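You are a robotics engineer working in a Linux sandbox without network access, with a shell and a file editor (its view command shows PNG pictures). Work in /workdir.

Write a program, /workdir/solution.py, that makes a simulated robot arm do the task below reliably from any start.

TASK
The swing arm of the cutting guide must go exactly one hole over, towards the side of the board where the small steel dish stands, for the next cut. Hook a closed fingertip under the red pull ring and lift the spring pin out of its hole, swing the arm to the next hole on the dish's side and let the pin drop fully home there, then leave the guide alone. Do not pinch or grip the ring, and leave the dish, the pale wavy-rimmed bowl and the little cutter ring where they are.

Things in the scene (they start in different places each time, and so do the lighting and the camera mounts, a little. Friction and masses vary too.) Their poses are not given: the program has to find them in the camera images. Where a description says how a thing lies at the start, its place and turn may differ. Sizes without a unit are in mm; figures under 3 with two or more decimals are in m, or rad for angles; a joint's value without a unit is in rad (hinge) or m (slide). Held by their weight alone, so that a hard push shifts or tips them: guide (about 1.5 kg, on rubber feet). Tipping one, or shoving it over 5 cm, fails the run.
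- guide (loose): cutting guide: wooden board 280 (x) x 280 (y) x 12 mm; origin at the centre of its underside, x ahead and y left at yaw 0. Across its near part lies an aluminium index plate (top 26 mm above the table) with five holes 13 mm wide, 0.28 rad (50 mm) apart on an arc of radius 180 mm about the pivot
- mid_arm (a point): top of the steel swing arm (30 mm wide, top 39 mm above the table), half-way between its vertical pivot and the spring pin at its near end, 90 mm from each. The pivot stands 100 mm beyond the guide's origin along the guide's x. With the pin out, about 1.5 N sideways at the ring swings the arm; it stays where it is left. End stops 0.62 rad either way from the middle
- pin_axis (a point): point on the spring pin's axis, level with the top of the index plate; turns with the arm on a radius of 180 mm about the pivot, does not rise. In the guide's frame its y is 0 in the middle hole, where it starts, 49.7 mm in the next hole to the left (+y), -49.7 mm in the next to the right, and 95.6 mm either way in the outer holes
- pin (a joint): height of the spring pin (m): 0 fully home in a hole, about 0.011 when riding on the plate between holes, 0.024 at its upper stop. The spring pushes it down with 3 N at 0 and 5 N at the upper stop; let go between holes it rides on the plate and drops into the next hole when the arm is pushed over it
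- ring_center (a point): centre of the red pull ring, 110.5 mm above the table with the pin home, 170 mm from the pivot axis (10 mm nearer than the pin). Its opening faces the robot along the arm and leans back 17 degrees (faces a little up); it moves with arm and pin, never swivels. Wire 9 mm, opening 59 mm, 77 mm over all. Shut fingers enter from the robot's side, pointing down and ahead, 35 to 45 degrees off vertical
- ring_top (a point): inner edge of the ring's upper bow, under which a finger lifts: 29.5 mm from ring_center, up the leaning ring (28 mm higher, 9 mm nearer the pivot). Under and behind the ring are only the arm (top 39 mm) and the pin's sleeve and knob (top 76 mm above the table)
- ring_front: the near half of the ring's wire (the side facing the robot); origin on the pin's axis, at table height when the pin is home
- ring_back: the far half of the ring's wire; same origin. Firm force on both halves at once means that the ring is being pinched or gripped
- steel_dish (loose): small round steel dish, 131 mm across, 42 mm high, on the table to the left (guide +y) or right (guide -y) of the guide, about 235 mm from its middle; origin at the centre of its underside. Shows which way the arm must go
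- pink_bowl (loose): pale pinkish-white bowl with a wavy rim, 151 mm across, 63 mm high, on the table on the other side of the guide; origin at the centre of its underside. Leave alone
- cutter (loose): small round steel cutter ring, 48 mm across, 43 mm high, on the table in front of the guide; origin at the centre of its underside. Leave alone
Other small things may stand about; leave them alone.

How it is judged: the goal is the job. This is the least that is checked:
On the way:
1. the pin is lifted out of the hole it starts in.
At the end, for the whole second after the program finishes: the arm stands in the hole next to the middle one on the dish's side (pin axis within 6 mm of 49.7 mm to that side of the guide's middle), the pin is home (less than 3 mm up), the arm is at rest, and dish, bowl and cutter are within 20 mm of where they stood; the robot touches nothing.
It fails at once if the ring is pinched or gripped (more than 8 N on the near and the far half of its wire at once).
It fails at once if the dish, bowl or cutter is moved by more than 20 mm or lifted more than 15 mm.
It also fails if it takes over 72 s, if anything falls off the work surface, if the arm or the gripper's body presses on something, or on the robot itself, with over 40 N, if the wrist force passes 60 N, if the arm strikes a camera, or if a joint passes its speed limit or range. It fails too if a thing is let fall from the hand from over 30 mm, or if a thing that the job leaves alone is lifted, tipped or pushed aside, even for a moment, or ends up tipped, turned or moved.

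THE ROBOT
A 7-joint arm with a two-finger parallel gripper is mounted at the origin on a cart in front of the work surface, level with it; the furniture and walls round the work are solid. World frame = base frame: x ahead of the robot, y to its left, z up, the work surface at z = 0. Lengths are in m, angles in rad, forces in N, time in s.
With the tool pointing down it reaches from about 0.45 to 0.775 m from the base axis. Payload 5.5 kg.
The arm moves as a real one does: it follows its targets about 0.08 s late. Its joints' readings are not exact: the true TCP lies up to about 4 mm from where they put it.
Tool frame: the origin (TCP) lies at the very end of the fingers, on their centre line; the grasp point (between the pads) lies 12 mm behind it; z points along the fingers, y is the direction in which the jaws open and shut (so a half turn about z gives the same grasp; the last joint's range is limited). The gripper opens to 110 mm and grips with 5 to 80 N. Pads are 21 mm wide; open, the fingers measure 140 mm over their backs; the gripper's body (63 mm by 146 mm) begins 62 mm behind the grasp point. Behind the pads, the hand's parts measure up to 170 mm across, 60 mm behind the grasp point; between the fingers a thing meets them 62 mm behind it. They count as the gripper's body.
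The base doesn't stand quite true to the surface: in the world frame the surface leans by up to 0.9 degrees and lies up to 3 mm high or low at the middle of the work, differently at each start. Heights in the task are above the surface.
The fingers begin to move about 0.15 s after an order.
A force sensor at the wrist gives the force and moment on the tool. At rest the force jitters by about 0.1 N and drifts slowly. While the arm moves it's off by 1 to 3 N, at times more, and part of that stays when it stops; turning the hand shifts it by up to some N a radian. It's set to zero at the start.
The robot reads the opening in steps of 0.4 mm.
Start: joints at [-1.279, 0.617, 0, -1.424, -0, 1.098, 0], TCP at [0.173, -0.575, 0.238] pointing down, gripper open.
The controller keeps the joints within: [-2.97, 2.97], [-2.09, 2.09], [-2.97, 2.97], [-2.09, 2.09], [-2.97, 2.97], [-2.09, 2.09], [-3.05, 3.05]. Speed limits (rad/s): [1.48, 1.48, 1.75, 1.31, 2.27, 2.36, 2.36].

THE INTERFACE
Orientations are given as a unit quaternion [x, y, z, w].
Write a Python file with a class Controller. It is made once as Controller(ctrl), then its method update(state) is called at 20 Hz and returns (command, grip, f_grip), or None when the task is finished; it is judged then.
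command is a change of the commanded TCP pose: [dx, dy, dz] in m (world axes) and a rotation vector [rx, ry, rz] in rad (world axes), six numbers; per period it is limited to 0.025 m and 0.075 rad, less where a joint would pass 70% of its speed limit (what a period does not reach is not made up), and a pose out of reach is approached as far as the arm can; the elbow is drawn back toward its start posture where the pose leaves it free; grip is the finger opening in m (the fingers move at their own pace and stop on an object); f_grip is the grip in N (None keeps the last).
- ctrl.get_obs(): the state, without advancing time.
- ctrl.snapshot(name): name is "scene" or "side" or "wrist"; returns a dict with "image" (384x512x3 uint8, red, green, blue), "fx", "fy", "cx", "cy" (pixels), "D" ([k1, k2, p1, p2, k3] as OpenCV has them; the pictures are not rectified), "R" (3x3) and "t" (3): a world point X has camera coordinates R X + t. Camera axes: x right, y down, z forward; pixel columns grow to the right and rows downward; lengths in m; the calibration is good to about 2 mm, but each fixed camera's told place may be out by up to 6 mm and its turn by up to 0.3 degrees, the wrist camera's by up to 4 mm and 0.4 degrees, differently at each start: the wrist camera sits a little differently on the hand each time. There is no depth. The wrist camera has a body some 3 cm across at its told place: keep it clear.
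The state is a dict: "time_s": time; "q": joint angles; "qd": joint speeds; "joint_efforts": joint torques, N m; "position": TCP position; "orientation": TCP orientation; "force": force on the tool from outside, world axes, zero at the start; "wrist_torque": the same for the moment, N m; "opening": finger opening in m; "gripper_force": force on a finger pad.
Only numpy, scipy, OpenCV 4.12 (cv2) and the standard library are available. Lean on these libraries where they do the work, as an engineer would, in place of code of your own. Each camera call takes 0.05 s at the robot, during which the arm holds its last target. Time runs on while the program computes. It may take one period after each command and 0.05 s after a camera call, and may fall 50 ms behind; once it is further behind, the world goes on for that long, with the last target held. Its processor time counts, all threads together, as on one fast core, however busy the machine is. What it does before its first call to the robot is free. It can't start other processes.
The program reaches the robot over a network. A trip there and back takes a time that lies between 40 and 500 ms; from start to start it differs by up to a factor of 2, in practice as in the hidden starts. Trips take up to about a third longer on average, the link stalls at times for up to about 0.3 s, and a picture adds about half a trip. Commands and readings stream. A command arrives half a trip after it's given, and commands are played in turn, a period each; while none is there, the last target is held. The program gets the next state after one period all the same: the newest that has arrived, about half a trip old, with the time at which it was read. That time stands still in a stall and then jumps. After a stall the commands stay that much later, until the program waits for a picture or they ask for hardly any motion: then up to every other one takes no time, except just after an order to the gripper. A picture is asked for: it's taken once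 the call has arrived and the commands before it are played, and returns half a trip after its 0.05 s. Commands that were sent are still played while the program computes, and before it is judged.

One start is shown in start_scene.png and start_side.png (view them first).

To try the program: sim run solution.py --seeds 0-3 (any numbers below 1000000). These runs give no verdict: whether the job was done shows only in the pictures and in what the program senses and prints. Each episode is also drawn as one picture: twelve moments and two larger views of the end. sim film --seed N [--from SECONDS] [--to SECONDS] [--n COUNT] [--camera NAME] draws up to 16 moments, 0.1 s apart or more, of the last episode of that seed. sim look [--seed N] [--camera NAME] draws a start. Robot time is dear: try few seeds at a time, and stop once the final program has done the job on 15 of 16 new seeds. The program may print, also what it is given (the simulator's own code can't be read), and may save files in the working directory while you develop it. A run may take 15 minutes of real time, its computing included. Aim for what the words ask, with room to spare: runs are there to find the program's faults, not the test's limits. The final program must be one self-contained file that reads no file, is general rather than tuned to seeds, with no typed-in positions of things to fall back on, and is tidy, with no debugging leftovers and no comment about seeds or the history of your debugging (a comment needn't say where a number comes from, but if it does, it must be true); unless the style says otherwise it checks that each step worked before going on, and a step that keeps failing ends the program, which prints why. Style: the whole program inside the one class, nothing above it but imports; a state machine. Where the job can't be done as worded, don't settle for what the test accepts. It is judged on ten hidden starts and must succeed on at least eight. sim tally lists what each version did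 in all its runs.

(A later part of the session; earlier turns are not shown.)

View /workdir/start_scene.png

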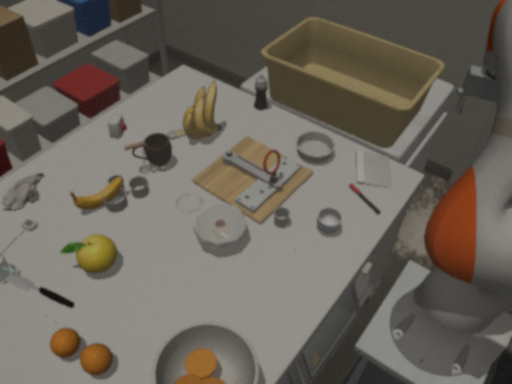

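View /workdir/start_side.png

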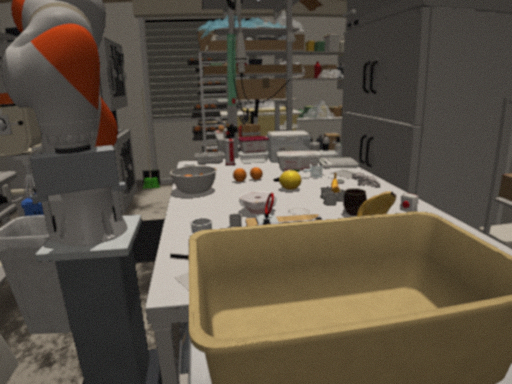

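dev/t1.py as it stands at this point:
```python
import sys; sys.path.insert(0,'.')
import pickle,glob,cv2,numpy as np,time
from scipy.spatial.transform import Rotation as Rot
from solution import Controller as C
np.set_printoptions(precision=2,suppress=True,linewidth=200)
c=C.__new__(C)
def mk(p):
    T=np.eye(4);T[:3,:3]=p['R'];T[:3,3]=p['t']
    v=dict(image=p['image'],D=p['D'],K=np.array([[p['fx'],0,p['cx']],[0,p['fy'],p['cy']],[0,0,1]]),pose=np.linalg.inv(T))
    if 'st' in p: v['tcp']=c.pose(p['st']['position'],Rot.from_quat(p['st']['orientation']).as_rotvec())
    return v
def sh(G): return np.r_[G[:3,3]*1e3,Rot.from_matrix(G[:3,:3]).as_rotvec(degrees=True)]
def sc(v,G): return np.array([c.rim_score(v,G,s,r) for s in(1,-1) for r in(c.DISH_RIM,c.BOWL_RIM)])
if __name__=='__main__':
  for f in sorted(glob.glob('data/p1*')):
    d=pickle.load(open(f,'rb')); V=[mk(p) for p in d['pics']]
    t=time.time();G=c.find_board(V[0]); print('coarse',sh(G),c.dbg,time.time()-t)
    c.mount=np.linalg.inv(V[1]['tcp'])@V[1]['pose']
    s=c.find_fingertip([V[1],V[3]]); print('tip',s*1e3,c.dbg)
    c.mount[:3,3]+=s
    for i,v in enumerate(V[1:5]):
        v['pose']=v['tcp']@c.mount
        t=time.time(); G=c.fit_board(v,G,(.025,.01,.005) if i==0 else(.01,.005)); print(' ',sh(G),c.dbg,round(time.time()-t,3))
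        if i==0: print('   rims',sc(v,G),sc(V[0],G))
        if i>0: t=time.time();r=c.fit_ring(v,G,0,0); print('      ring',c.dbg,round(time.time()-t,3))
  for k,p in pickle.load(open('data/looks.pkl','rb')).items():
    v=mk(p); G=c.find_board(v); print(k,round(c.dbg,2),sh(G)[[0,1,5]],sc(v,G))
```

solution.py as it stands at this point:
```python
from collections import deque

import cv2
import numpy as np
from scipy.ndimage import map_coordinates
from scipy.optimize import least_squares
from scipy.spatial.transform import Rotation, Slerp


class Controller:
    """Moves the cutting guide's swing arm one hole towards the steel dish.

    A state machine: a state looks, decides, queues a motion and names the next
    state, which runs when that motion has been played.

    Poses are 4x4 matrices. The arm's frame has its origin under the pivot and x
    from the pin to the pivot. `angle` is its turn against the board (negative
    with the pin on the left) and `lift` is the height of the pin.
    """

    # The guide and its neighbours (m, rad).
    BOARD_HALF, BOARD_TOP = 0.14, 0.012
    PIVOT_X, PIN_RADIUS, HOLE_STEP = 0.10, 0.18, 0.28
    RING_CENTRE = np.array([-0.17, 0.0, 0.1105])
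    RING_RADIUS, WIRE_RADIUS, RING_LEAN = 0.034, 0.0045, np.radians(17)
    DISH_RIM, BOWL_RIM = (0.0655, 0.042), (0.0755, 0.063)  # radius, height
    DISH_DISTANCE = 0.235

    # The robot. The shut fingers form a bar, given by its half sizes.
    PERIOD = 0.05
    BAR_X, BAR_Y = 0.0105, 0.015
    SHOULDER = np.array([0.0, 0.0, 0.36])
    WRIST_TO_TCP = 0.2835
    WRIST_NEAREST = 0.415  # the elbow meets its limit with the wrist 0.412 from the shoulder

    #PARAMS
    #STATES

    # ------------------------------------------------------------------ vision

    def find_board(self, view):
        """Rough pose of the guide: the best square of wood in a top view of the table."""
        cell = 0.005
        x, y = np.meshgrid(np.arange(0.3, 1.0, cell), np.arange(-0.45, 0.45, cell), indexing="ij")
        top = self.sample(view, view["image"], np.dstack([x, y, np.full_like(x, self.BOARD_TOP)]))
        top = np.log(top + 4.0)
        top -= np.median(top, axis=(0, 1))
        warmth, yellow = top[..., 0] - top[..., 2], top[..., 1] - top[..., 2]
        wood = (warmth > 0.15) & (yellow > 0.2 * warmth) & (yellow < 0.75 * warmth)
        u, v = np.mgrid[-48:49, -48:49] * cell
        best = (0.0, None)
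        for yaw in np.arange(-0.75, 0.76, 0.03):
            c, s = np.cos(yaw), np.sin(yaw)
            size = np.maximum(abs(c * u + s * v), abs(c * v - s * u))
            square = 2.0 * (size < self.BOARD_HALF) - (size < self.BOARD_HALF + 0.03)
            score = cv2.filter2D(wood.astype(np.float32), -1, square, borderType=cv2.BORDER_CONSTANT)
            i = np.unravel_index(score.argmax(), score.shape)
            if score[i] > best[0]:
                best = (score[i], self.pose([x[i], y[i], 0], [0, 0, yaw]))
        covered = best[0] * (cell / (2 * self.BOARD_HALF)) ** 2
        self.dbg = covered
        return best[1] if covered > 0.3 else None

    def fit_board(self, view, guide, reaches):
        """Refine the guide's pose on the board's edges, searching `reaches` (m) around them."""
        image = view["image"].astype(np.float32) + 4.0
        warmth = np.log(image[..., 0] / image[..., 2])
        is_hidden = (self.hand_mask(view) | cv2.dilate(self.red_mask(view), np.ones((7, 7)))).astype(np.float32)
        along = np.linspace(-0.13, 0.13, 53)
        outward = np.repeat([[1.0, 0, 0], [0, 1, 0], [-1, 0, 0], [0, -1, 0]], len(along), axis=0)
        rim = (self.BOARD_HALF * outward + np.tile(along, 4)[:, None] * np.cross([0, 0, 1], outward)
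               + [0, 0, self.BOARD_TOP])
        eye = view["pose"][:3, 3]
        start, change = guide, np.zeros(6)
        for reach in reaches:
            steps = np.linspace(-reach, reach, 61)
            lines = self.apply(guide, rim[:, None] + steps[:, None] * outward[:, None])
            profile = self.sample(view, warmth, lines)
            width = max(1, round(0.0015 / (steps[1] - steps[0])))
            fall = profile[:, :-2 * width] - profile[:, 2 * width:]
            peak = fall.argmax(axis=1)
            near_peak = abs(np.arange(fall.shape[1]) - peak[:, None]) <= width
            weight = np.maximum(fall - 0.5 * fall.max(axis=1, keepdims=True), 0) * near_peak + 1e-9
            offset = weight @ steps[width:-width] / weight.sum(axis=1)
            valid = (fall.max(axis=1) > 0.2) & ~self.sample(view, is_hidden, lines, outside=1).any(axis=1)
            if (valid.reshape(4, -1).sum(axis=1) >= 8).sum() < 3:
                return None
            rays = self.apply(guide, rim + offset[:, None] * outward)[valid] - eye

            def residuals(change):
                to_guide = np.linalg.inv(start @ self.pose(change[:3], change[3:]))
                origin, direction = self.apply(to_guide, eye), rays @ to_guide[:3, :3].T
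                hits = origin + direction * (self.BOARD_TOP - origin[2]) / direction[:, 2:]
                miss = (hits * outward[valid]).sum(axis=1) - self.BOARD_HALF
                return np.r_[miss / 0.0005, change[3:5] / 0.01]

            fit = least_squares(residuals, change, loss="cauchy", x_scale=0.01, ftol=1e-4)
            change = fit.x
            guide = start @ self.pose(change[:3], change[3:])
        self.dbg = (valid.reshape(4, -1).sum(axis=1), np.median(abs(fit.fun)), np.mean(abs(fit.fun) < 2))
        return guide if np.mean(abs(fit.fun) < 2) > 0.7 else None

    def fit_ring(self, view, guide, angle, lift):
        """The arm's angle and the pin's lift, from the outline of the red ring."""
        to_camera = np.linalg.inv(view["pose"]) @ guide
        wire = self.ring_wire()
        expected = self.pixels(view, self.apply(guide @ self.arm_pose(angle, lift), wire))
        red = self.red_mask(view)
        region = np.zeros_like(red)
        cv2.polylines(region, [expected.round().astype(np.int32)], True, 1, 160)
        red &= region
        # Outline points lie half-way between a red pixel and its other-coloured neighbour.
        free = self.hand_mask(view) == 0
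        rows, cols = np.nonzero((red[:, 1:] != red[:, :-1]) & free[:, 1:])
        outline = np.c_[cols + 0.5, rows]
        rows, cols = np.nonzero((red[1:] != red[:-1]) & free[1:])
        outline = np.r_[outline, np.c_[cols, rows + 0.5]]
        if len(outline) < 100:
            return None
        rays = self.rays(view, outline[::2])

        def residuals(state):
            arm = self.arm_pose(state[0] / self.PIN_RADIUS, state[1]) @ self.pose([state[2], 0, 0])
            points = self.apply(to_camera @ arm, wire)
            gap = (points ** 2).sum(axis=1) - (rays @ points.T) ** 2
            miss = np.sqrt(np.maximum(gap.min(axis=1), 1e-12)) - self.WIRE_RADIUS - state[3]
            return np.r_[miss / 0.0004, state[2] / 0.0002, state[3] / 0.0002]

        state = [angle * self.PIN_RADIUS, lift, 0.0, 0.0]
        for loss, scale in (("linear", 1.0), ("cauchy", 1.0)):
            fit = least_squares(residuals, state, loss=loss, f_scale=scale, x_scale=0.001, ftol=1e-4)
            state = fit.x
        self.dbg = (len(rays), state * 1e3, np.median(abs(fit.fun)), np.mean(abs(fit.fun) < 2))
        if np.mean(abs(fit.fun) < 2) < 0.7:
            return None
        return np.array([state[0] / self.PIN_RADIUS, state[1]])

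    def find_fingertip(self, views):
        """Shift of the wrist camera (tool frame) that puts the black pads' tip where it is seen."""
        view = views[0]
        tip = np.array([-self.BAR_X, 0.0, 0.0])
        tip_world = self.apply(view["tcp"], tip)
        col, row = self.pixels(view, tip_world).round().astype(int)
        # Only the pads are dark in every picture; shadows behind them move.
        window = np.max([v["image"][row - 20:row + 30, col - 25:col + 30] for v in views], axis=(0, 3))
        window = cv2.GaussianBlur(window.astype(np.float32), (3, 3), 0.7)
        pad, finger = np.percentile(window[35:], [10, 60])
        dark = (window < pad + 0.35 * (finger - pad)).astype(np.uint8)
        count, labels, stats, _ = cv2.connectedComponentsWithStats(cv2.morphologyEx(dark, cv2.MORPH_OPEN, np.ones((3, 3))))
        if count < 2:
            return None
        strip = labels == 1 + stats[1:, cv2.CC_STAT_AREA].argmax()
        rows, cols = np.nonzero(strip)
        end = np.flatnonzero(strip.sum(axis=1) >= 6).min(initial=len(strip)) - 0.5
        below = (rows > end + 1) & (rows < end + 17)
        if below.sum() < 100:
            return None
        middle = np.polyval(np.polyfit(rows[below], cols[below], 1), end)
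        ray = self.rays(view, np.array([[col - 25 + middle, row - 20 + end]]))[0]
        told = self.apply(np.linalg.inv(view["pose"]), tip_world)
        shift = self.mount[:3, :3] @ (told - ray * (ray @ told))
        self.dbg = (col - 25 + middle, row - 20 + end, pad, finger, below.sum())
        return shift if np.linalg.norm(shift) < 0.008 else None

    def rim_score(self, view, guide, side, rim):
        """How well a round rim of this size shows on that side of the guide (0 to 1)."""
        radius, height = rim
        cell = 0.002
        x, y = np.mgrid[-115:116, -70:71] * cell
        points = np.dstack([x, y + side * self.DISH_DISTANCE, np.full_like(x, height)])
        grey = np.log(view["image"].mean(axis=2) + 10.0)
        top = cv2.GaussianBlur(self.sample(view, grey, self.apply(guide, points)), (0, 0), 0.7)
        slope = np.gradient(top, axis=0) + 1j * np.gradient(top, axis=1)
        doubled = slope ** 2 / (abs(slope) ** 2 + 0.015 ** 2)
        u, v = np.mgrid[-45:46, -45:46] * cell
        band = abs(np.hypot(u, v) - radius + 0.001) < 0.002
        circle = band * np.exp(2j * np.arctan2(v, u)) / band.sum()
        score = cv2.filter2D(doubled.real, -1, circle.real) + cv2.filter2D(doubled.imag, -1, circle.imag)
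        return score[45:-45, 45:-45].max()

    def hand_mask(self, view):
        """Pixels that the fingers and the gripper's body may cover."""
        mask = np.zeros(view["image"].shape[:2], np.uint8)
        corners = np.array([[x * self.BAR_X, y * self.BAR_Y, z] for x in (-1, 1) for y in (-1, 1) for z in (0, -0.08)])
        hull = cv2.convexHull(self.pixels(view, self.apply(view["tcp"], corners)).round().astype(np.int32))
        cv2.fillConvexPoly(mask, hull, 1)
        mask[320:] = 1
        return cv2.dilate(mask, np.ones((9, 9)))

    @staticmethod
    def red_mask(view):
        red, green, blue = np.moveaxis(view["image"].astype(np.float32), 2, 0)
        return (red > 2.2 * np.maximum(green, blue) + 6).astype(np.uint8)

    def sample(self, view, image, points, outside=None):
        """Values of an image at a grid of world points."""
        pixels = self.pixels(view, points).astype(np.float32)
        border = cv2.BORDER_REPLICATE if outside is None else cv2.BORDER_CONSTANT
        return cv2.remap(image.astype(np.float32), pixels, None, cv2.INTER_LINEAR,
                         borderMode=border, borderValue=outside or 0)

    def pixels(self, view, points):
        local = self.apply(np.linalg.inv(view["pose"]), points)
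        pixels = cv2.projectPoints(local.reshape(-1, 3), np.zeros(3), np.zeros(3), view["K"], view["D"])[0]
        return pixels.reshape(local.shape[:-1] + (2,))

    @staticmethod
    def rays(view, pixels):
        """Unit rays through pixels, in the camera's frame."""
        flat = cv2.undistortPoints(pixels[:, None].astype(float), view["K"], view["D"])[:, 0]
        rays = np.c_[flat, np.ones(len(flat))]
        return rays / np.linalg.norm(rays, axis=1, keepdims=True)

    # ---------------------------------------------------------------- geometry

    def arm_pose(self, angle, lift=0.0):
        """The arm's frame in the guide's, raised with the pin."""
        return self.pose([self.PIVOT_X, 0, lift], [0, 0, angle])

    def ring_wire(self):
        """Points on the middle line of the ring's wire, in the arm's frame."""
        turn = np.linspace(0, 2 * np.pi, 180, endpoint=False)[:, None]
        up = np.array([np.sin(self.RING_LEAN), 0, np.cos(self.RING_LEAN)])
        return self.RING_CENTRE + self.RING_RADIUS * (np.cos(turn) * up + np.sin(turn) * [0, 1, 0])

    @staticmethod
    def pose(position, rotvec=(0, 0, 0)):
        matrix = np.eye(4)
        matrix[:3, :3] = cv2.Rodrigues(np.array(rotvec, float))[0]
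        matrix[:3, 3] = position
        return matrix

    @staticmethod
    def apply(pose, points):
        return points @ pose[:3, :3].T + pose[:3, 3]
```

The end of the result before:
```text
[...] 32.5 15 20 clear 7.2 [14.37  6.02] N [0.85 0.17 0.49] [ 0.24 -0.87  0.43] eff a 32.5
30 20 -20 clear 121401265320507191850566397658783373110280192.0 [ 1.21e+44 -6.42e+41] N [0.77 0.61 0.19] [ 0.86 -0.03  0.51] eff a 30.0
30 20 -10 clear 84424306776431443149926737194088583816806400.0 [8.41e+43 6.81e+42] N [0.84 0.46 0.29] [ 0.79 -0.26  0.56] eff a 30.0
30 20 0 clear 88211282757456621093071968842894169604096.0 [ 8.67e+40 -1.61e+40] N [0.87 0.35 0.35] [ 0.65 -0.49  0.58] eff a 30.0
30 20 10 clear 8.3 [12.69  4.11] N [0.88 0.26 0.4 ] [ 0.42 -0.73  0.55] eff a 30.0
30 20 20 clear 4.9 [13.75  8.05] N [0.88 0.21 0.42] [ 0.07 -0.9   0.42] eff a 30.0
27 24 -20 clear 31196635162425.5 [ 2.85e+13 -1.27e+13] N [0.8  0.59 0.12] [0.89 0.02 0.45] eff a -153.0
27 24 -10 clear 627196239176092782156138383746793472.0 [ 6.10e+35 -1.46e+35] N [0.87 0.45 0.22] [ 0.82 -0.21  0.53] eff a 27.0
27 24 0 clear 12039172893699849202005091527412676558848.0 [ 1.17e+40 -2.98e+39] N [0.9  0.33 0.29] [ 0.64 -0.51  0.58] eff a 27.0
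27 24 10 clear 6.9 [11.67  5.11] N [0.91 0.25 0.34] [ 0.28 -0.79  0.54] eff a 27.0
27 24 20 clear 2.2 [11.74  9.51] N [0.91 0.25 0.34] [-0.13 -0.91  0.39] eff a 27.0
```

```bash
cd /workdir; cat > dev/edit1.py <<'E'
s=open('solution.py').read()
s=s.replace('''    #PARAMS
    #STATES
''','''    # The job.
    HOOK_DEPTH = 0.015  # how far the fingertip reaches past the bow
    ENTRY_GAP = 0.007  # between the fingers and the bow on the way in and out
    SLACK = 0.007  # how far the fingers stay below the bow when they carry nothing
    FIRST_LIFT, CARRY_LIFT = 0.009, 0.0175
    LIFT_TOLERANCE, HOME_TOLERANCE = 0.0025, 0.0025
    AIM_TOLERANCE, HOLE_TOLERANCE = 0.0006, 0.003  # at the pin
    FORCE_LIMIT = 18.0
    FAST, SLOW, GENTLE = 0.35, 0.04, 0.02  # m/s
    TURN_SPEED = 0.6  # rad/s
    SETTLE_PERIODS = 8
    ATTEMPTS = 3
    LAST_HOOK_TIME = 48.0  # a later start would not be through in time

    def __init__(self, ctrl):
        self.ctrl = ctrl
        self.state = self.locate
        self.tries = Counter()
        self.path = deque()  # poses still to be commanded, one per period
        self.on_force = None  # the state to go to if the motion meets too much force
        self.obs = ctrl.get_obs()
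        self.rest_force = np.zeros(3)
        self.target = self.pose(self.obs["position"], Rotation.from_quat(self.obs["orientation"]).as_rotvec())
        self.told_mount = np.linalg.inv(self.target) @ self.camera_pose(ctrl.snapshot("wrist"))
        self.mount = self.told_mount.copy()  # wrist camera in the tool's frame
        self.scene_view = self.top_view = None
        self.guide = self.arm = None  # world poses; the arm's is raised with the pin
        self.angle = self.lift = 0.0
        self.zero = None  # what the ring reads with the pin home in the middle hole
        self.goal = None  # the arm's angle at the wanted hole
        self.hook = None  # the hand's poses in the arm's frame
        self.failure = None

    def update(self, state):
        self.obs = state
        if self.path and self.on_force and np.linalg.norm(state["force"] - self.rest_force) > self.FORCE_LIMIT:
            print(f"Too much force before '{self.state.__name__}'.")
            self.path = deque([self.target] * self.SETTLE_PERIODS)
            self.state, self.on_force = self.on_force, None
        while not self.path:
            if self.state is None:
                return None
            self.on_force = None
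            self.state = self.state()
        pose = self.path.popleft()
        command = self.difference(self.target, pose)
        self.target = pose
        return command, 0.0, None

    # ------------------------------------------------------------------ states

    def locate(self):
        """Find the guide in the scene camera and bring the wrist camera over it."""
        self.scene_view = self.look("scene")
        self.guide = self.find_board(self.scene_view)
        if self.guide is None:
            return self.retry(self.locate, "the guide is not in the scene picture")
        above = self.guide @ self.pose([-0.04, 0, 0.30], [0, np.pi - 0.3, 0])
        raised = self.pose([0, 0, 0.1]) @ self.target
        half_way = self.blend(raised, above, 0.5)
        half_way[:2, 3] *= np.linalg.norm(raised[:2, 3]) / np.linalg.norm(half_way[:2, 3])
        self.move([raised, half_way, above], self.FAST)
        return self.choose_side

    def choose_side(self):
        """Measure the guide from above, tell the dish from the bowl and plan the hook."""
        self.top_view = self.look("wrist")
        guide = self.fit_board(self.top_view, self.guide, (0.03, 0.01, 0.005))
        if guide is None:
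            return self.retry(self.choose_side, "the board's edges are not found")
        self.guide = guide
        left, right = (np.mean([self.rim_score(view, guide, side) for view in (self.scene_view, self.top_view)])
                       for side in (1, -1))
        if abs(left - right) < 0.1:
            return self.retry(self.choose_side, "the dish cannot be told from the bowl")
        self.goal = -np.sign(left - right) * self.HOLE_STEP
        self.hook = self.plan_hook()
        if self.hook is None:
            return self.stop("the ring is out of reach")
        tilt = np.degrees(np.arccos(-self.hook["seat"][2, 2]))
        print(f"Dish on the {'left' if left > right else 'right'}; fingers {tilt:.0f} degrees off vertical.")
        self.move([guide @ self.arm_pose(0.0) @ self.hook["hover"]], self.FAST / 2)
        return self.calibrate

    def calibrate(self):
        """Correct the wrist camera's place on the hand by where it sees the fingertip."""
        shift = self.find_fingertip([self.look("wrist"), self.top_view])
        if shift is None:
            return self.retry(self.calibrate, "the shut fingertips are not seen")
        self.mount[:3, 3] += shift
        return self.survey

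    def survey(self):
        """With the hand clear above the ring: finish if the job is done, or else hook it."""
        if not self.measure():
            return self.retry(self.survey, "the ring is not found")
        if self.is_home():
            return self.leave
        self.tries["hook"] += 1
        if self.tries["hook"] > self.ATTEMPTS or self.obs["time_s"] > self.LAST_HOOK_TIME:
            return self.stop(self.failure)
        self.move([self.arm @ self.hook[name] for name in ("hover", "mouth")], self.SLOW, self.withdraw)
        return self.enter

    def enter(self):
        """Aim again from close by, and slide the fingertip under the bow."""
        if not self.measure():
            return self.back_out("the ring was lost from view")
        self.move([self.arm @ self.hook[name] for name in ("mouth", "inside", "slack")], self.SLOW, self.withdraw)
        return self.take_up

    def take_up(self):
        """Rise far enough to have the ring on the finger, well short of the pin's stop."""
        if not self.measure():
            return self.back_out("the ring was lost from view")
        self.tries["lift"] = self.tries["aim"] = 0
        rise = max(self.FIRST_LIFT - self.lift, 0.003)
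        self.move([self.pose([0, 0, rise]) @ self.arm @ self.hook["seat"]], self.GENTLE, self.withdraw)
        return self.carry

    def carry(self):
        """Bring the pin to its carrying height, then over the wanted hole, and lower it."""
        if not self.measure():
            return self.back_out("the ring was lost from view")
        if self.lift < self.HOME_TOLERANCE:
            return self.back_out("the ring did not rise with the finger")
        rise, turn = self.CARRY_LIFT - self.lift, self.goal - self.angle
        if abs(rise) > self.LIFT_TOLERANCE:
            step, turn = "lift", 0.0
        elif abs(turn) * self.PIN_RADIUS > self.AIM_TOLERANCE:
            step = "aim"
        else:
            self.move_arm(0.0, -self.lift - self.SLACK)
            return self.check_home
        self.tries[step] += 1
        if self.tries[step] > self.ATTEMPTS + 1:
            return self.back_out("the arm does not follow the finger")
        self.move_arm(turn, rise)
        return self.carry

    def check_home(self):
        """Let go of the ring if the pin has dropped into the hole, or else pick it up again."""
        if self.measure() and not self.is_home():
            self.failure = "the pin did not drop home"
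            self.tries["drop"] += 1
            if self.tries["drop"] < self.ATTEMPTS and self.obs["time_s"] < self.LAST_HOOK_TIME:
                return self.take_up
        return self.withdraw

    def withdraw(self):
        """Take the finger out of the ring the way it came in."""
        self.move([self.arm @ self.hook[name] for name in ("inside", "mouth", "hover")], self.SLOW)
        return self.survey

    def leave(self):
        """Rise clear of the guide and end."""
        print("Done: the pin is home in the next hole on the dish's side.")
        self.move([self.pose([0.02, 0, 0.06]) @ self.target], self.FAST / 2)
        return None

    # ------------------------------------------------------ checks and failures

    def is_home(self):
        return (abs(self.goal - self.angle) * self.PIN_RADIUS < self.HOLE_TOLERANCE
                and self.lift < self.HOME_TOLERANCE)

    def retry(self, state, reason):
        self.tries[reason] += 1
        return state if self.tries[reason] < self.ATTEMPTS else self.stop(reason)

    def back_out(self, reason):
        print(f"Backing out: {reason}.")
        self.failure = reason
        return self.withdraw

    @staticmethod
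    def stop(reason):
        print(f"Giving up: {reason}.")
        return None

    # ------------------------------------------------------------------ motion

    def move(self, poses, speed, on_force=None):
        """Queue a motion through the poses that starts and ends smoothly, and a rest."""
        poses = [self.target] + poses
        steps = np.array([self.difference(a, b) for a, b in zip(poses, poses[1:])])
        times = np.maximum(np.linalg.norm(steps[:, :3], axis=1) / speed,
                           np.linalg.norm(steps[:, 3:], axis=1) / self.TURN_SPEED)
        times = np.r_[0.0, np.cumsum(times + 1e-6)]
        phase = np.linspace(0, 1, int(times[-1] / self.PERIOD) + 6)[1:]
        for place in np.interp(times[-1] * phase ** 2 * (3 - 2 * phase), times, np.arange(len(poses))):
            leg = min(int(place), len(steps) - 1)
            self.path.append(self.blend(poses[leg], poses[leg + 1], place - leg))
        self.path.extend([poses[-1]] * self.SETTLE_PERIODS)
        self.on_force, self.rest_force = on_force, self.obs["force"]

    def move_arm(self, turn, rise):
        """Move the hand as if it were part of the ring: about the pivot, and up or down."""
        hold = np.linalg.inv(self.arm) @ self.target
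        self.move([self.arm @ self.pose([0, 0, part * rise], [0, 0, part * turn]) @ hold
                   for part in np.linspace(0.1, 1, 10)], self.GENTLE, self.withdraw)

    def plan_hook(self):
        """The flattest way into the ring that the arm can reach at both holes.

        Near the base the elbow cannot fold far enough for the fingers to point
        straight along the arm at 35 degrees; they then lean sideways as well.
        """
        least = np.radians(35.5)
        choices = [(pitch, 0.0) for pitch in np.radians(np.arange(42.5, 35, -1))]
        choices += [(np.arccos(np.cos(least) / np.cos(lean)), sign * lean)
                    for lean in np.radians(np.arange(4, 27, 2)) for sign in (1, -1)]
        choices += [(pitch, sign * np.radians(26)) for pitch in np.radians([23, 21, 19]) for sign in (1, -1)]
        for pitch, lean in choices:
            hook = self.hook_poses(pitch, lean)
            wrists = [self.apply(self.guide @ self.arm_pose(angle) @ pose, np.array([0, 0, -self.WRIST_TO_TCP]))
                      for angle in (0.0, self.goal) for pose in hook.values()]
            if np.linalg.norm(wrists - self.SHOULDER, axis=1).min() > self.WRIST_NEAREST:
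                return hook
        return None

    def hook_poses(self, pitch, lean):
        """The hand's poses, in the arm's frame, from above the ring to seated under its bow."""
        turn = self.pose([0, 0, 0], [0, np.pi - pitch, 0]) @ self.pose([0, 0, 0], [lean, 0, 0])
        wire = self.ring_wire() @ turn[:3, :3]
        edges = np.array([[-self.BAR_X, -self.BAR_Y], [-self.BAR_X, self.BAR_Y]])

        def gaps(centre):
            return np.linalg.norm(wire[:, None, :2] - centre - edges, axis=2) - self.WIRE_RADIUS

        # Seated, both upper edges of the fingers touch the wire from inside.
        guess = wire[wire[:, 0].argmin(), :2] + [0.02, 0]
        centre = least_squares(lambda centre: 1e3 * gaps(centre).min(axis=0), guess).x
        touch = wire[gaps(centre).argmin(axis=0), 2]
        seat = turn @ self.pose([*centre, touch.max() + self.HOOK_DEPTH])
        inside = seat @ self.pose([self.ENTRY_GAP, 0, 0])
        mouth = inside @ self.pose([0, 0, touch.min() - touch.max() - self.HOOK_DEPTH - 0.008])
        return {"hover": self.pose([0, 0, 0.035]) @ mouth, "mouth": mouth, "inside": inside,
                "slack": self.pose([0, 0, -self.SLACK]) @ seat, "seat": seat}
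''')
s=s.replace("from collections import deque","from collections import Counter, deque").replace("from scipy.ndimage import map_coordinates\n","").replace("Rotation, Slerp","Rotation")
s=s.replace('''    def find_board(self, view):''','''    def look(self, name):
        """Take a picture. It waits for the arm, so a wrist picture also tells where the hand is."""
        shot = self.ctrl.snapshot(name)
        view = {"image": shot["image"], "D": np.array(shot["D"]), "pose": self.camera_pose(shot),
                "K": np.array([[shot["fx"], 0, shot["cx"]], [0, shot["fy"], shot["cy"]], [0, 0, 1]])}
        if name == "wrist":
            self.target = view["tcp"] = view["pose"] @ np.linalg.inv(self.told_mount)
            view["pose"] = view["tcp"] @ self.mount
        return view

    def measure(self):
        """Update the poses of guide and arm, the angle and the lift from a wrist picture."""
        view = self.look("wrist")
        guide = self.fit_board(view, self.guide, (0.012, 0.005))
        ring = None if guide is None else self.fit_ring(view, guide)
        if ring is None:
            return False
        if self.zero is None:
            self.zero = ring
        self.guide, self.arm = guide, guide @ self.arm_pose(*ring)
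        self.angle, self.lift = (ring - self.zero)[:2]
        return True

    def find_board(self, view):''')
s=s.replace("(yellow > 0.2 * warmth) & (yellow < 0.75 * warmth)","(yellow > 0.15 * warmth) & (yellow < 1.1 * warmth)")
a=s.index("    def fit_ring("); b=s.index("    def find_fingertip")
s=s[:a]+'''    def fit_ring(self, view, guide):
        """The ring's angle, lift and shift along the arm, from its outline."""
        outline = self.ring_outline(view)
        if len(outline) < 80:
            return None
        rays = self.rays(view, outline[::2])
        to_camera = np.linalg.inv(view["pose"]) @ guide
        wire = self.ring_wire()

        def misses(angle, lift, shift):
            points = self.apply(to_camera @ self.arm_pose(angle, lift, shift), wire)
            squares = (points ** 2).sum(axis=1) - (rays @ points.T) ** 2
            return np.sqrt(np.maximum(squares.min(axis=1), 1e-12)) - self.WIRE_RADIUS

        def residuals(state):
            return np.r_[(misses(*state[:3]) - state[3]) / 0.0003, state[2] / 0.001, state[3] / 0.0002]

        angle = min(np.arange(-0.6, 0.61, 0.02), key=lambda a: np.minimum(abs(misses(a, 0.01, 0)), 0.01).mean())
        state = [angle, 0.01, 0.0, 0.0]
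        for scale in (10.0, 1.0):
            fit = least_squares(residuals, state, loss="cauchy", f_scale=scale, x_scale=[5, 1, 1, 1], ftol=1e-5)
            state = fit.x
        self.dbg = (len(rays), state * [180, 1e3, 1e3, 1e3], np.median(abs(fit.fun)), np.mean(abs(fit.fun) < 2))
        return state[:3] if np.mean(abs(fit.fun) < 2) > 0.6 else None

    def ring_outline(self, view):
        """Points (column, row) where the red ring passes half-way into its background."""
        red = self.red_mask(view)
        region = np.zeros_like(red)
        sweep = [self.apply(self.guide @ self.arm_pose(angle, lift), self.ring_wire()[::10])
                 for angle in (-0.62, 0.0, 0.62) for lift in (-0.01, 0.035)]
        cv2.fillConvexPoly(region, cv2.convexHull(self.pixels(view, np.vstack(sweep)).astype(np.int32)), 1)
        red &= cv2.dilate(region, np.ones((41, 41)))
        green = view["image"][..., 1].astype(np.float32)
        low, high = cv2.erode(green, np.ones((5, 5))), cv2.dilate(green, np.ones((5, 5)))
        level = green - (low + high) / 2
        usable = (cv2.dilate(red, np.ones((5, 5))) > self.hand_mask(view)) & (high - low > 20)
        usable &= cv2.erode(red, np.ones((3, 3))) == 0
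        points = []
        for axis, step in ((1, [1, 0]), (0, [0, 1])):
            after = np.roll(level, -1, axis)
            rows, cols = np.nonzero(usable & np.roll(usable, -1, axis) & ((level > 0) != (after > 0)))
            part = level[rows, cols] / (level[rows, cols] - after[rows, cols])
            points.append(np.c_[cols, rows] + part[:, None] * step)
        return np.vstack(points)

'''+s[b:]
s=s.replace('''    def rim_score(self, view, guide, side, rim):
        """How well a round rim of this size shows on that side of the guide (0 to 1)."""
        radius, height = rim
''','''    def rim_score(self, view, guide, side):
        """How well a circle like the dish's rim shows on that side of the guide (0 to 1)."""
''').replace("np.full_like(x, height)","np.full_like(x, self.DISH_HEIGHT)").replace("- radius + 0.001","- self.DISH_RADIUS + 0.001")
s=s.replace('''    DISH_RIM, BOWL_RIM = (0.0655, 0.042), (0.0755, 0.063)  # radius, height
    DISH_DISTANCE = 0.235
''','''    DISH_RADIUS, DISH_HEIGHT, DISH_DISTANCE = 0.0655, 0.042, 0.235
''')
s=s.replace('''lift=0.0):
        """The arm's frame in the guide's, raised with the pin."""
        return self.pose([self.PIVOT_X, 0, lift], [0, 0, angle])''','''lift=0.0, shift=0.0):
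        """The arm's frame in the guide's, raised with the pin."""
        return self.pose([self.PIVOT_X, 0, lift], [0, 0, angle]) @ self.pose([shift, 0, 0])''')
s=s.replace('''    @staticmethod
    def pose(''','''    def blend(self, start, end, part):
        """The pose that lies this part of the way from start to end."""
        step = part * self.difference(start, end)
        pose = self.pose([0, 0, 0], step[3:]) @ start
        pose[:3, 3] = start[:3, 3] + step[:3]
        return pose

    @staticmethod
    def difference(start, end):
        """Shift and rotation vector from one pose to another, in world axes."""
        return np.r_[end[:3, 3] - start[:3, 3], Rotation.from_matrix(end[:3, :3] @ start[:3, :3].T).as_rotvec()]

    @staticmethod
    def camera_pose(shot):
        return np.linalg.inv(np.vstack([np.c_[shot["R"], shot["t"]], [0, 0, 0, 1]]))

    @staticmethod
    def pose(''')
open('solution.py','w').write(s)
E
python3 dev/edit1.py
sed -i 's/c.rim_score(v,G,s,r) for s in(1,-1) for r in(c.DISH_RIM,c.BOWL_RIM)/c.rim_score(v,G,s) for s in(1,-1)/; s/r=c.fit_ring(v,G,0,0)/c.guide=G;r=c.fit_ring(v,G)/' dev/t1.py
cat >> dev/t1.py <<'E'
    q=sc(v,G); c.guide=G; c.goal=-np.sign(q[0]-q[1])*.28; t=time.time(); h=c.plan_hook(); t=time.time()-t; d=h['seat'][:3,2]
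    def clear(P):
        q=c.apply(np.linalg.inv(P),c.ring_wire())*1e3; e=np.stack([np.maximum(abs(q[:,0])-10.5,0),np.maximum(abs(q[:,1])-15,0),np.maximum(q[:,2],0)],1); return np.linalg.norm(e,axis=1).min()-4.5
    P=list(h.values())
    print('     pitch %.1f lean %.1f off %.1f'%tuple(np.degrees([np.arctan2(d[0],-d[2]),np.arcsin(d[1]),np.arccos(-d[2])])),np.array([min(clear(c.blend(a,b,u)) for u in np.linspace(0,1,11)) for a,b in zip(P,P[1:])]),round(t,2))
E
python3 dev/t1.py | grep -v '^  \['| sed 's/np.float64//g'
```

```text
coarse [650.   -55.     0.     0.     0.   -12.03] 0.6390306 0.13228130340576172
tip [-1.96  1.5   1.26] ((301.336706774497), (244.5), (6.110608959197998), (88.12821197509766), np.int64(195))
   rims [0.43 0.83] [0.46 0.83]
      ring (89, array([ 0.9 ,  8.43,  0.06, -0.11]), (0.4810072660995236), (0.9010989010989011)) 0.015
      ring (178, array([ 0.61,  2.59, -0.2 , -0.02]), (0.28913522430144295), (0.9777777777777777)) 0.02
      ring (106, array([ 0.57,  2.01, -0.62,  0.03]), (0.22422911810313068), (1.0)) 0.017
coarse [ 640.   -140.      0.      0.      0.      1.72] 0.6371173 0.126633882522583
tip [-0.69  0.72  0.46] ((299.72737388020045), (241.5), (6.726369953155517), (99.4168701171875), np.int64(199))
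   rims [0.9  0.41] [0.85 0.44]
      ring (42, array([-0.27,  9.13,  0.4 , -0.23]), (0.22635374401333017), (1.0)) 0.016
      ring (187, array([-0.38,  2.45, -0.94, -0.01]), (0.3452383938310552), (0.8941798941798942)) 0.024
      ring (131, array([-0.  ,  4.28, -0.74,  0.03]), (0.4047636230605844), (0.8721804511278195)) 0.02
coarse [630.    30.     0.     0.     0.    10.31] 0.6447704 0.11758160591125488
tip [-1.74 -2.32  0.57] ((293.65469291684946), (243.5), (19.980917739868165), (103.30370330810547), np.int64(198))
   rims [0.31 0.91] [0.51 0.87]
      ring (array([53, 53,  0, 53]), (0.16178885167894563), (1.0)) 0.004
      ring (86, array([ 0.47,  5.69, -0.66, -0.01]), (0.32386847232110183), (0.8863636363636364)) 0.015
      ring (array([49, 41,  0, 41]), (0.12743698790274038), (1.0)) 0.003
coarse [650.   -95.     0.     0.     0.   -10.31] 0.6575255 0.1302814483642578
tip [-2.46  0.58  1.37] ((299.5302045216147), (245.5), (5.109268569946289), (84.71269989013672), np.int64(198))
   rims [0.45 0.8 ] [0.38 0.72]
      ring (72, array([ 0.39,  3.57, -0.48, -0.15]), (0.3379074066613518), (0.918918918918919)) 0.016
      ring (168, array([ 0.17,  2.13, -0.61, -0.01]), (0.3859955658281943), (0.888235294117647)) 0.018
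      ring (97, array([ 0.14,  2.08, -0.86, -0.  ]), (0.26488141077950306), (0.9797979797979798)) 0.014
0 0.64 [660.   -45.   -12.03] [0.45 0.78]
     pitch 35.5 lean 0.0 off 35.5 [9.27 6.22 3.65 0.  ] 0.01
1 0.65 [630.    30.    10.31] [0.51 0.85]
     pitch 33.0 lean 14.0 off 35.5 [ 9.21  5.83  2.83 -0.  ] 0.04
2 0.65 [ 655.   -100.    -10.31] [0.38 0.73]
     pitch 35.3 lean -4.0 off 35.5 [9.27 6.15 3.47 0.  ] 0.02
3 0.65 [ 635.   -135.      1.72] [0.8  0.42]
     pitch 31.1 lean 18.0 off 35.5 [9.12 5.59 2.49 0.  ] 0.04
4 0.66 [650.    45.   -10.31] [0.79 0.45]
     pitch 35.5 lean 0.0 off 35.5 [9.27 6.22 3.65 0.  ] 0.01
5 0.67 [660.   155.    -5.16] [0.84 0.44]
     pitch 42.5 lean 0.0 off 42.5 [ 9.23  6.07  4.16 -0.  ] 0.0
6 0.66 [665.   -60.    -1.72] [0.45 0.81]
     pitch 36.5 lean 0.0 off 36.5 [9.27 6.2  3.73 0.  ] 0.01
7 0.67 [625.   110.    -6.88] [0.83 0.45]
     pitch 35.1 lean -6.0 off 35.5 [9.26 6.11 3.37 0.  ] 0.02
8 0.65 [600.    75.     5.16] [0.8  0.45]
     pitch 27.0 lean -24.0 off 35.5 [ 9.11  4.61  1.85 -0.  ] 0.05
9 0.66 [675.    30.     6.88] [0.48 0.83]
     pitch 38.5 lean 0.0 off 38.5 [9.27 6.15 3.88 0.  ] 0.01
10 0.64 [640.    55.    -8.59] [0.43 0.8 ]
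     pitch 30.0 lean -20.0 off 35.5 [ 9.12  5.36  2.3  -0.  ] 0.04
11 0.64 [600.    30.   -12.03] [0.79 0.34]
     pitch 32.1 lean -16.0 off 35.5 [ 9.18  5.73  2.66 -0.  ] 0.03
12 0.64 [620.    20.    -6.88] [0.49 0.84]
     pitch 25.1 lean -26.0 off 35.5 [ 9.09  3.86  1.58 -0.  ] 0.05
13 0.65 [655.    85.    -5.16] [0.8  0.43]
     pitch 36.5 lean 0.0 off 36.5 [9.27 6.2  3.73 0.  ] 0.02
14 0.64 [640.    65.     8.59] [0.78 0.37]
     pitch 31.1 lean -18.0 off 35.5 [9.12 5.59 2.49 0.  ] 0.05
15 0.68 [650.   110.   -10.31] [0.82 0.41]
     pitch 41.5 lean 0.0 off 41.5 [ 9.24  6.09  4.09 -0.  ] 0.0
16 0.68 [675.   -50.    -3.44] [0.84 0.48]
     pitch 38.5 lean 0.0 off 38.5 [9.27 6.15 3.88 0.  ] 0.01
17 0.65 [715.   -30.    -3.44] [0.8  0.43]
     pitch 42.5 lean 0.0 off 42.5 [ 9.23  6.07  4.16 -0.  ] 0.0
18 0.64 [700.    75.   -10.31] [0.42 0.81]
     pitch 42.5 lean 0.0 off 42.5 [ 9.23  6.07  4.16 -0.  ] 0.0
19 0.65 [595.   150.   -10.31] [0.71 0.49]
     pitch 35.1 lean -6.0 off 35.5 [9.26 6.11 3.37 0.  ] 0.02
20 0.61 [640.   -95.     1.72] [0.41 0.75]
     pitch 35.1 lean 6.0 off 35.5 [9.26 6.11 3.37 0.  ] 0.02
21 0.65 [655.    25.   -10.31] [0.86 0.45]
     pitch 35.5 lean 0.0 off 35.5 [9.27 6.22 3.65 0.  ] 0.02
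22 0.66 [650.    55.     3.44] [0.81 0.43]
     pitch 34.2 lean -10.0 off 35.5 [ 9.25  5.99  3.14 -0.  ] 0.02
23 0.62 [645.    60.    -8.59] [0.77 0.39]
     pitch 35.3 lean -4.0 off 35.5 [9.27 6.15 3.47 0.  ] 0.01
24 0.65 [655.   -80.    -1.72] [0.83 0.45]
     pitch 35.3 lean 4.0 off 35.5 [9.27 6.15 3.47 0.  ] 0.02
25 0.65 [620.   -95.    -3.44] [0.76 0.39]
     pitch 28.6 lean -22.0 off 35.5 [ 9.12  5.08  2.11 -0.  ] 0.04
26 0.66 [655.    55.     5.16] [0.87 0.44]
     pitch 34.2 lean -10.0 off 35.5 [ 9.25  5.99  3.14 -0.  ] 0.02
27 0.65 [695.   -55.    -3.44] [0.83 0.5 ]
     pitch 42.5 lean 0.0 off 42.5 [ 9.23  6.07  4.16 -0.  ] 0.0
28 0.64 [685.    15.   -10.31] [0.86 0.45]
     pitch 42.5 lean 0.0 off 42.5 [ 9.23  6.07  4.16 -0.  ] 0.0
29 0.64 [625.     5.    -5.16] [0.77 0.39]
     pitch 32.1 lean -16.0 off 35.5 [ 9.18  5.73  2.66 -0.  ] 0.04
30 0.65 [680.    90.     1.72] [0.4  0.88]
     pitch 41.5 lean 0.0 off 41.5 [ 9.24  6.09  4.09 -0.  ] 0.0
31 0.64 [610.    15.    -1.72] [0.85 0.45]
     pitch 28.6 lean -22.0 off 35.5 [ 9.12  5.08  2.11 -0.  ] 0.04
32 0.66 [640.    45.    -3.44] [0.45 0.84]
     pitch 30.0 lean 20.0 off 35.5 [ 9.12  5.36  2.3  -0.  ] 0.04
33 0.65 [695.     5.    -5.16] [0.41 0.83]
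     pitch 42.5 lean 0.0 off 42.5 [ 9.23  6.07  4.16 -0.  ] 0.0
34 0.64 [615.   120.     3.44] [0.59 0.43]
     pitch 33.0 lean -14.0 off 35.5 [ 9.21  5.83  2.83 -0.  ] 0.03
35 0.62 [605.   -20.    10.31] [0.42 0.82]
     pitch 32.1 lean 16.0 off 35.5 [ 9.18  5.73  2.66 -0.  ] 0.04
36 0.66 [620.    60.    -1.72] [0.5  0.83]
     pitch 27.0 lean 24.0 off 35.5 [ 9.11  4.61  1.85 -0.  ] 0.06
37 0.64 [605.     5.     3.44] [0.43 0.79]
     pitch 28.6 lean 22.0 off 35.5 [ 9.12  5.08  2.11 -0.  ] 0.05
38 0.66 [625.    50.     3.44] [0.42 0.84]
     pitch 30.0 lean 20.0 off 35.5 [ 9.12  5.36  2.3  -0.  ] 0.05
39 0.65 [635.   -30.    -5.16] [0.84 0.44]
     pitch 32.1 lean -16.0 off 35.5 [ 9.18  5.73  2.66 -0.  ] 0.04
40 0.66 [685.    50.   -10.31] [0.81 0.43]
     pitch 42.5 lean 0.0 off 42.5 [ 9.23  6.07  4.16 -0.  ] 0.0
41 0.65 [690.   110.     6.88] [0.45 0.82]
     pitch 42.5 lean 0.0 off 42.5 [ 9.23  6.07  4.16 -0.  ] 0.0
42 0.65 [680.   115.     3.44] [0.83 0.45]
     pitch 42.5 lean 0.0 off 42.5 [ 9.23  6.07  4.16 -0.  ] 0.0
43 0.63 [660.   -55.     6.88] [0.5  0.82]
     pitch 36.5 lean 0.0 off 36.5 [9.27 6.2  3.73 0.  ] 0.01
44 0.64 [ 675.   -100.     10.31] [0.79 0.35]
     pitch 38.5 lean 0.0 off 38.5 [9.27 6.15 3.88 0.  ] 0.01
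45 0.64 [615.    80.     5.16] [0.74 0.38]
     pitch 30.0 lean -20.0 off 35.5 [ 9.12  5.36  2.3  -0.  ] 0.04
```

```bash
cd /workdir; cat > dev/wrap.py <<'E'


import pickle, time
Base = Controller
class Controller(Base):
    def __init__(s, c):
        s.rec = {'log': [], 'views': []}; s.dbg=None
        np.set_printoptions(precision=2, suppress=True, linewidth=200, legacy='1.25')
        super().__init__(c)
    def look(s, n):
        t = s.target.copy(); v = super().look(n); v['state'] = s.state.__name__; v['name'] = n; v['t']=s.obs['time_s']
        v['guide']=s.guide; s.rec['views'].append(v); s.err = s.difference(t, s.target) * 1e3
        if abs(s.err).max() > 1: print('   track err', v['state'], s.err)
        return v
    def measure(s):
        ok = super().measure(); o = s.ctrl.get_obs()
        F = s.guide[:3,:3].T @ o['force']
        print('%5.1f %-10s %s y %6.2f h %5.2f' % (o['time_s'], s.state.__name__, 'ok' if ok else 'FAIL', -s.angle * 180, s.lift * 1e3),
              'F', F, 'G', s.guide[:3, 3] * 1e3, 'q4 %.3f' % o['q'][3], s.dbg if s.dbg is not None else '')
        return ok
    def update(s, st):
        s.rec['log'].append((st, s.state.__name__ if s.state else ''))
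        r = super().update(st)
        if r is None:
            s.rec.update(mount=s.mount, told=s.told_mount, hook=s.hook, goal=s.goal, guide=s.guide)
            name='data/r_%d.pkl' % (time.time() * 100 % 1e8); print(name, 'shift', (s.mount - s.told_mount)[:3, 3] * 1e3)
            pickle.dump(s.rec, open(name, 'wb'))
        return r
E
cat > dev/run.sh <<'E'
cat solution.py dev/wrap.py > dev/logged.py; sim run dev/logged.py --seeds $1
E
sh dev/run.sh 17; sh dev/run.sh 37
```

```text
seed 17: ran (23.98 s, 0.16 s of it while the program computed)
  peaks (forces smoothed over 0.04 s; joint_speed as a share of its limit): {'wrist_N': 8.91, 'joint_speed': 0.7}
  printed:
    Dish on the left; fingers 43 degrees off vertical.
       track err calibrate [0.12 0.01 0.31 0.01 1.01 0.01]
      5.7 survey     ok y  -0.00 h  0.00 F [-0.19 -0.21 -0.1 ] G [712.86 -43.37  -2.28] q4 -2.001 (157, array([ 0.83,  2.7 , -0.8 , -0.01]), 0.2748008323906205, 0.9811320754716981)
      7.5 enter      ok y   0.22 h -0.05 F [ 0.08 -0.46 -0.23] G [713.01 -43.38  -1.98] q4 -2.006 (268, array([ 0.61,  2.64, -0.9 , -0.02]), 0.29710117812258574, 0.9740740740740741)
      9.1 take_up    ok y   0.22 h -0.41 F [-0.28 -0.28 -0.13] G [712.76 -43.42  -1.59] q4 -1.943 (250, array([ 0.61,  2.28, -0.67,  0.03]), 0.25191928352343423, 0.9841269841269841)
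       track err carry [-0.32 -0.04 -0.36 -0.05  1.05 -0.07]
     10.7 carry      ok y   0.10 h  8.98 F [-0.21 -0.9  -5.12] G [713.04 -43.37  -1.77] q4 -1.946 (228, array([ 0.73, 11.67, -0.95,  0.02]), 0.26088516377777976, 0.991304347826087)
     12.0 carry      ok y  -0.04 h 17.27 F [-0.31 -0.93 -5.82] G [713.05 -43.36  -1.86] q4 -1.947 (226, array([ 0.88, 19.97, -0.94,  0.03]), 0.24356519068690638, 0.9912280701754386)
     15.2 carry      ok y  51.40 h 15.71 F [-0.26 -1.6  -5.87] G [712.56 -45.02  -0.76] q4 -1.883 (230, array([-50.56,  18.41,  -0.93,   0.03]), 0.2409498147421596, 0.9870689655172413)
     16.2 carry      ok y  51.23 h 17.51 F [-0.4   1.28 -5.72] G [712.56 -45.01  -0.9 ] q4 -1.886 (223, array([-50.39,  20.2 ,  -0.82,   0.01]), 0.28125340083386785, 0.9866666666666667)
     17.1 carry      ok y  50.48 h 17.20 F [-0.32  1.28 -5.79] G [712.53 -45.04  -0.78] q4 -1.888 (224, array([-49.65,  19.9 ,  -0.95,   0.01]), 0.2616891618571291, 0.9867256637168141)
       track err check_home [ 0.32 -0.15  0.39 -0.03 -1.09 -0.11]
     19.1 check_home ok y  50.26 h -0.76 F [-0.16 -0.09  0.06] G [712.44 -44.87  -1.13] q4 -1.885 (242, array([-49.43,   1.94,  -0.44,   0.03]), 0.27697872519575395, 0.9836065573770492)
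     21.6 survey     ok y  50.41 h -1.32 F [ 0.19 -0.3  -0.09] G [712.34 -45.17  -1.04] q4 -1.938 (157, array([-49.58,   1.37,  -0.43,  -0.03]), 0.25638445760137335, 0.9811320754716981)
    Done: the pin is home in the next hole on the dish's side.
    data/r_22161944.pkl shift [ 0.64  0.28 -0.27]
seed 17 drawn, picture: /workdir/pics/film_7_17.png
1 run
seed 37: ran (26.89 s, 0.17 s of it while the program computed)
  peaks (forces smoothed over 0.04 s; joint_speed as a share of its limit): {'wrist_N': 8.43, 'joint_speed': 0.69}
  printed:
    Dish on the right; fingers 36 degrees off vertical.
      5.9 survey     ok y  -0.00 h  0.00 F [ 0.62 -0.91 -0.5 ] G [609.19 -14.24  -8.08] q4 -2.067 (190, array([ 0.67,  3.05, -0.02, -0.05]), 0.2976748333668785, 0.9791666666666666)
      7.8 enter      ok y   0.08 h -0.25 F [ 0.43 -1.14 -0.43] G [609.28 -14.04  -7.66] q4 -2.068 (236, array([ 0.58,  2.81, -0.14, -0.03]), 0.25461575195427133, 0.9537815126050421)
      9.8 take_up    FAIL y   0.08 h -0.25 F [ 0.28 -0.98 -0.47] G [609.28 -14.04  -7.66] q4 -2.018 (236, array([ 0.58,  2.81, -0.14, -0.03]), 0.25461575195427133, 0.9537815126050421)
    Backing out: the ring was lost from view.
     12.6 survey     ok y  -0.01 h -0.03 F [ 0.57 -0.85 -0.7 ] G [609.23 -14.24  -8.11] q4 -2.063 (184, array([ 0.67,  3.02,  0.05, -0.05]), 0.30148277960585634, 0.967741935483871)
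     14.3 enter      ok y   0.13 h -0.25 F [ 0.54 -0.89 -0.41] G [609.34 -14.07  -7.63] q4 -2.068 (236, array([ 0.54,  2.81, -0.13, -0.04]), 0.25569192985485595, 0.9621848739495799)
     16.2 take_up    FAIL y   0.13 h -0.25 F [ 0.35 -0.91 -0.39] G [609.34 -14.07  -7.63] q4 -2.018 (236, array([ 0.54,  2.81, -0.13, -0.04]), 0.25569192985485595, 0.9621848739495799)
    Backing out: the ring was lost from view.
     19.0 survey     ok y   0.05 h  0.10 F [ 0.35 -0.93 -0.55] G [609.27 -14.31  -8.06] q4 -2.063 (183, array([ 0.62,  3.16, -0.  , -0.05]), 0.2792377541190847, 0.9783783783783784)
     20.8 enter      ok y   0.15 h -0.38 F [ 0.45 -0.85 -0.63] G [609.39 -13.99  -7.56] q4 -2.068 (238, array([ 0.52,  2.67, -0.21, -0.03]), 0.2471036452156001, 0.9583333333333334)
     22.7 take_up    FAIL y   0.15 h -0.38 F [ 0.36 -0.88 -0.5 ] G [609.39 -13.99  -7.56] q4 -2.018 (238, array([ 0.52,  2.67, -0.21, -0.03]), 0.2471036452156001, 0.9583333333333334)
    Backing out: the ring was lost from view.
     25.5 survey     ok y  -0.02 h  0.03 F [ 0.44 -0.72 -0.7 ] G [609.31 -14.21  -8.05] q4 -2.062 (183, array([ 0.69,  3.08,  0.02, -0.05]), 0.2597966708803118, 0.9783783783783784)
    Giving up: the ring was lost from view.
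    data/r_22167002.pkl shift [-0.34 -1.04  0.02]
seed 37 drawn, picture: /workdir/pics/film_8_37.png
1 run
```

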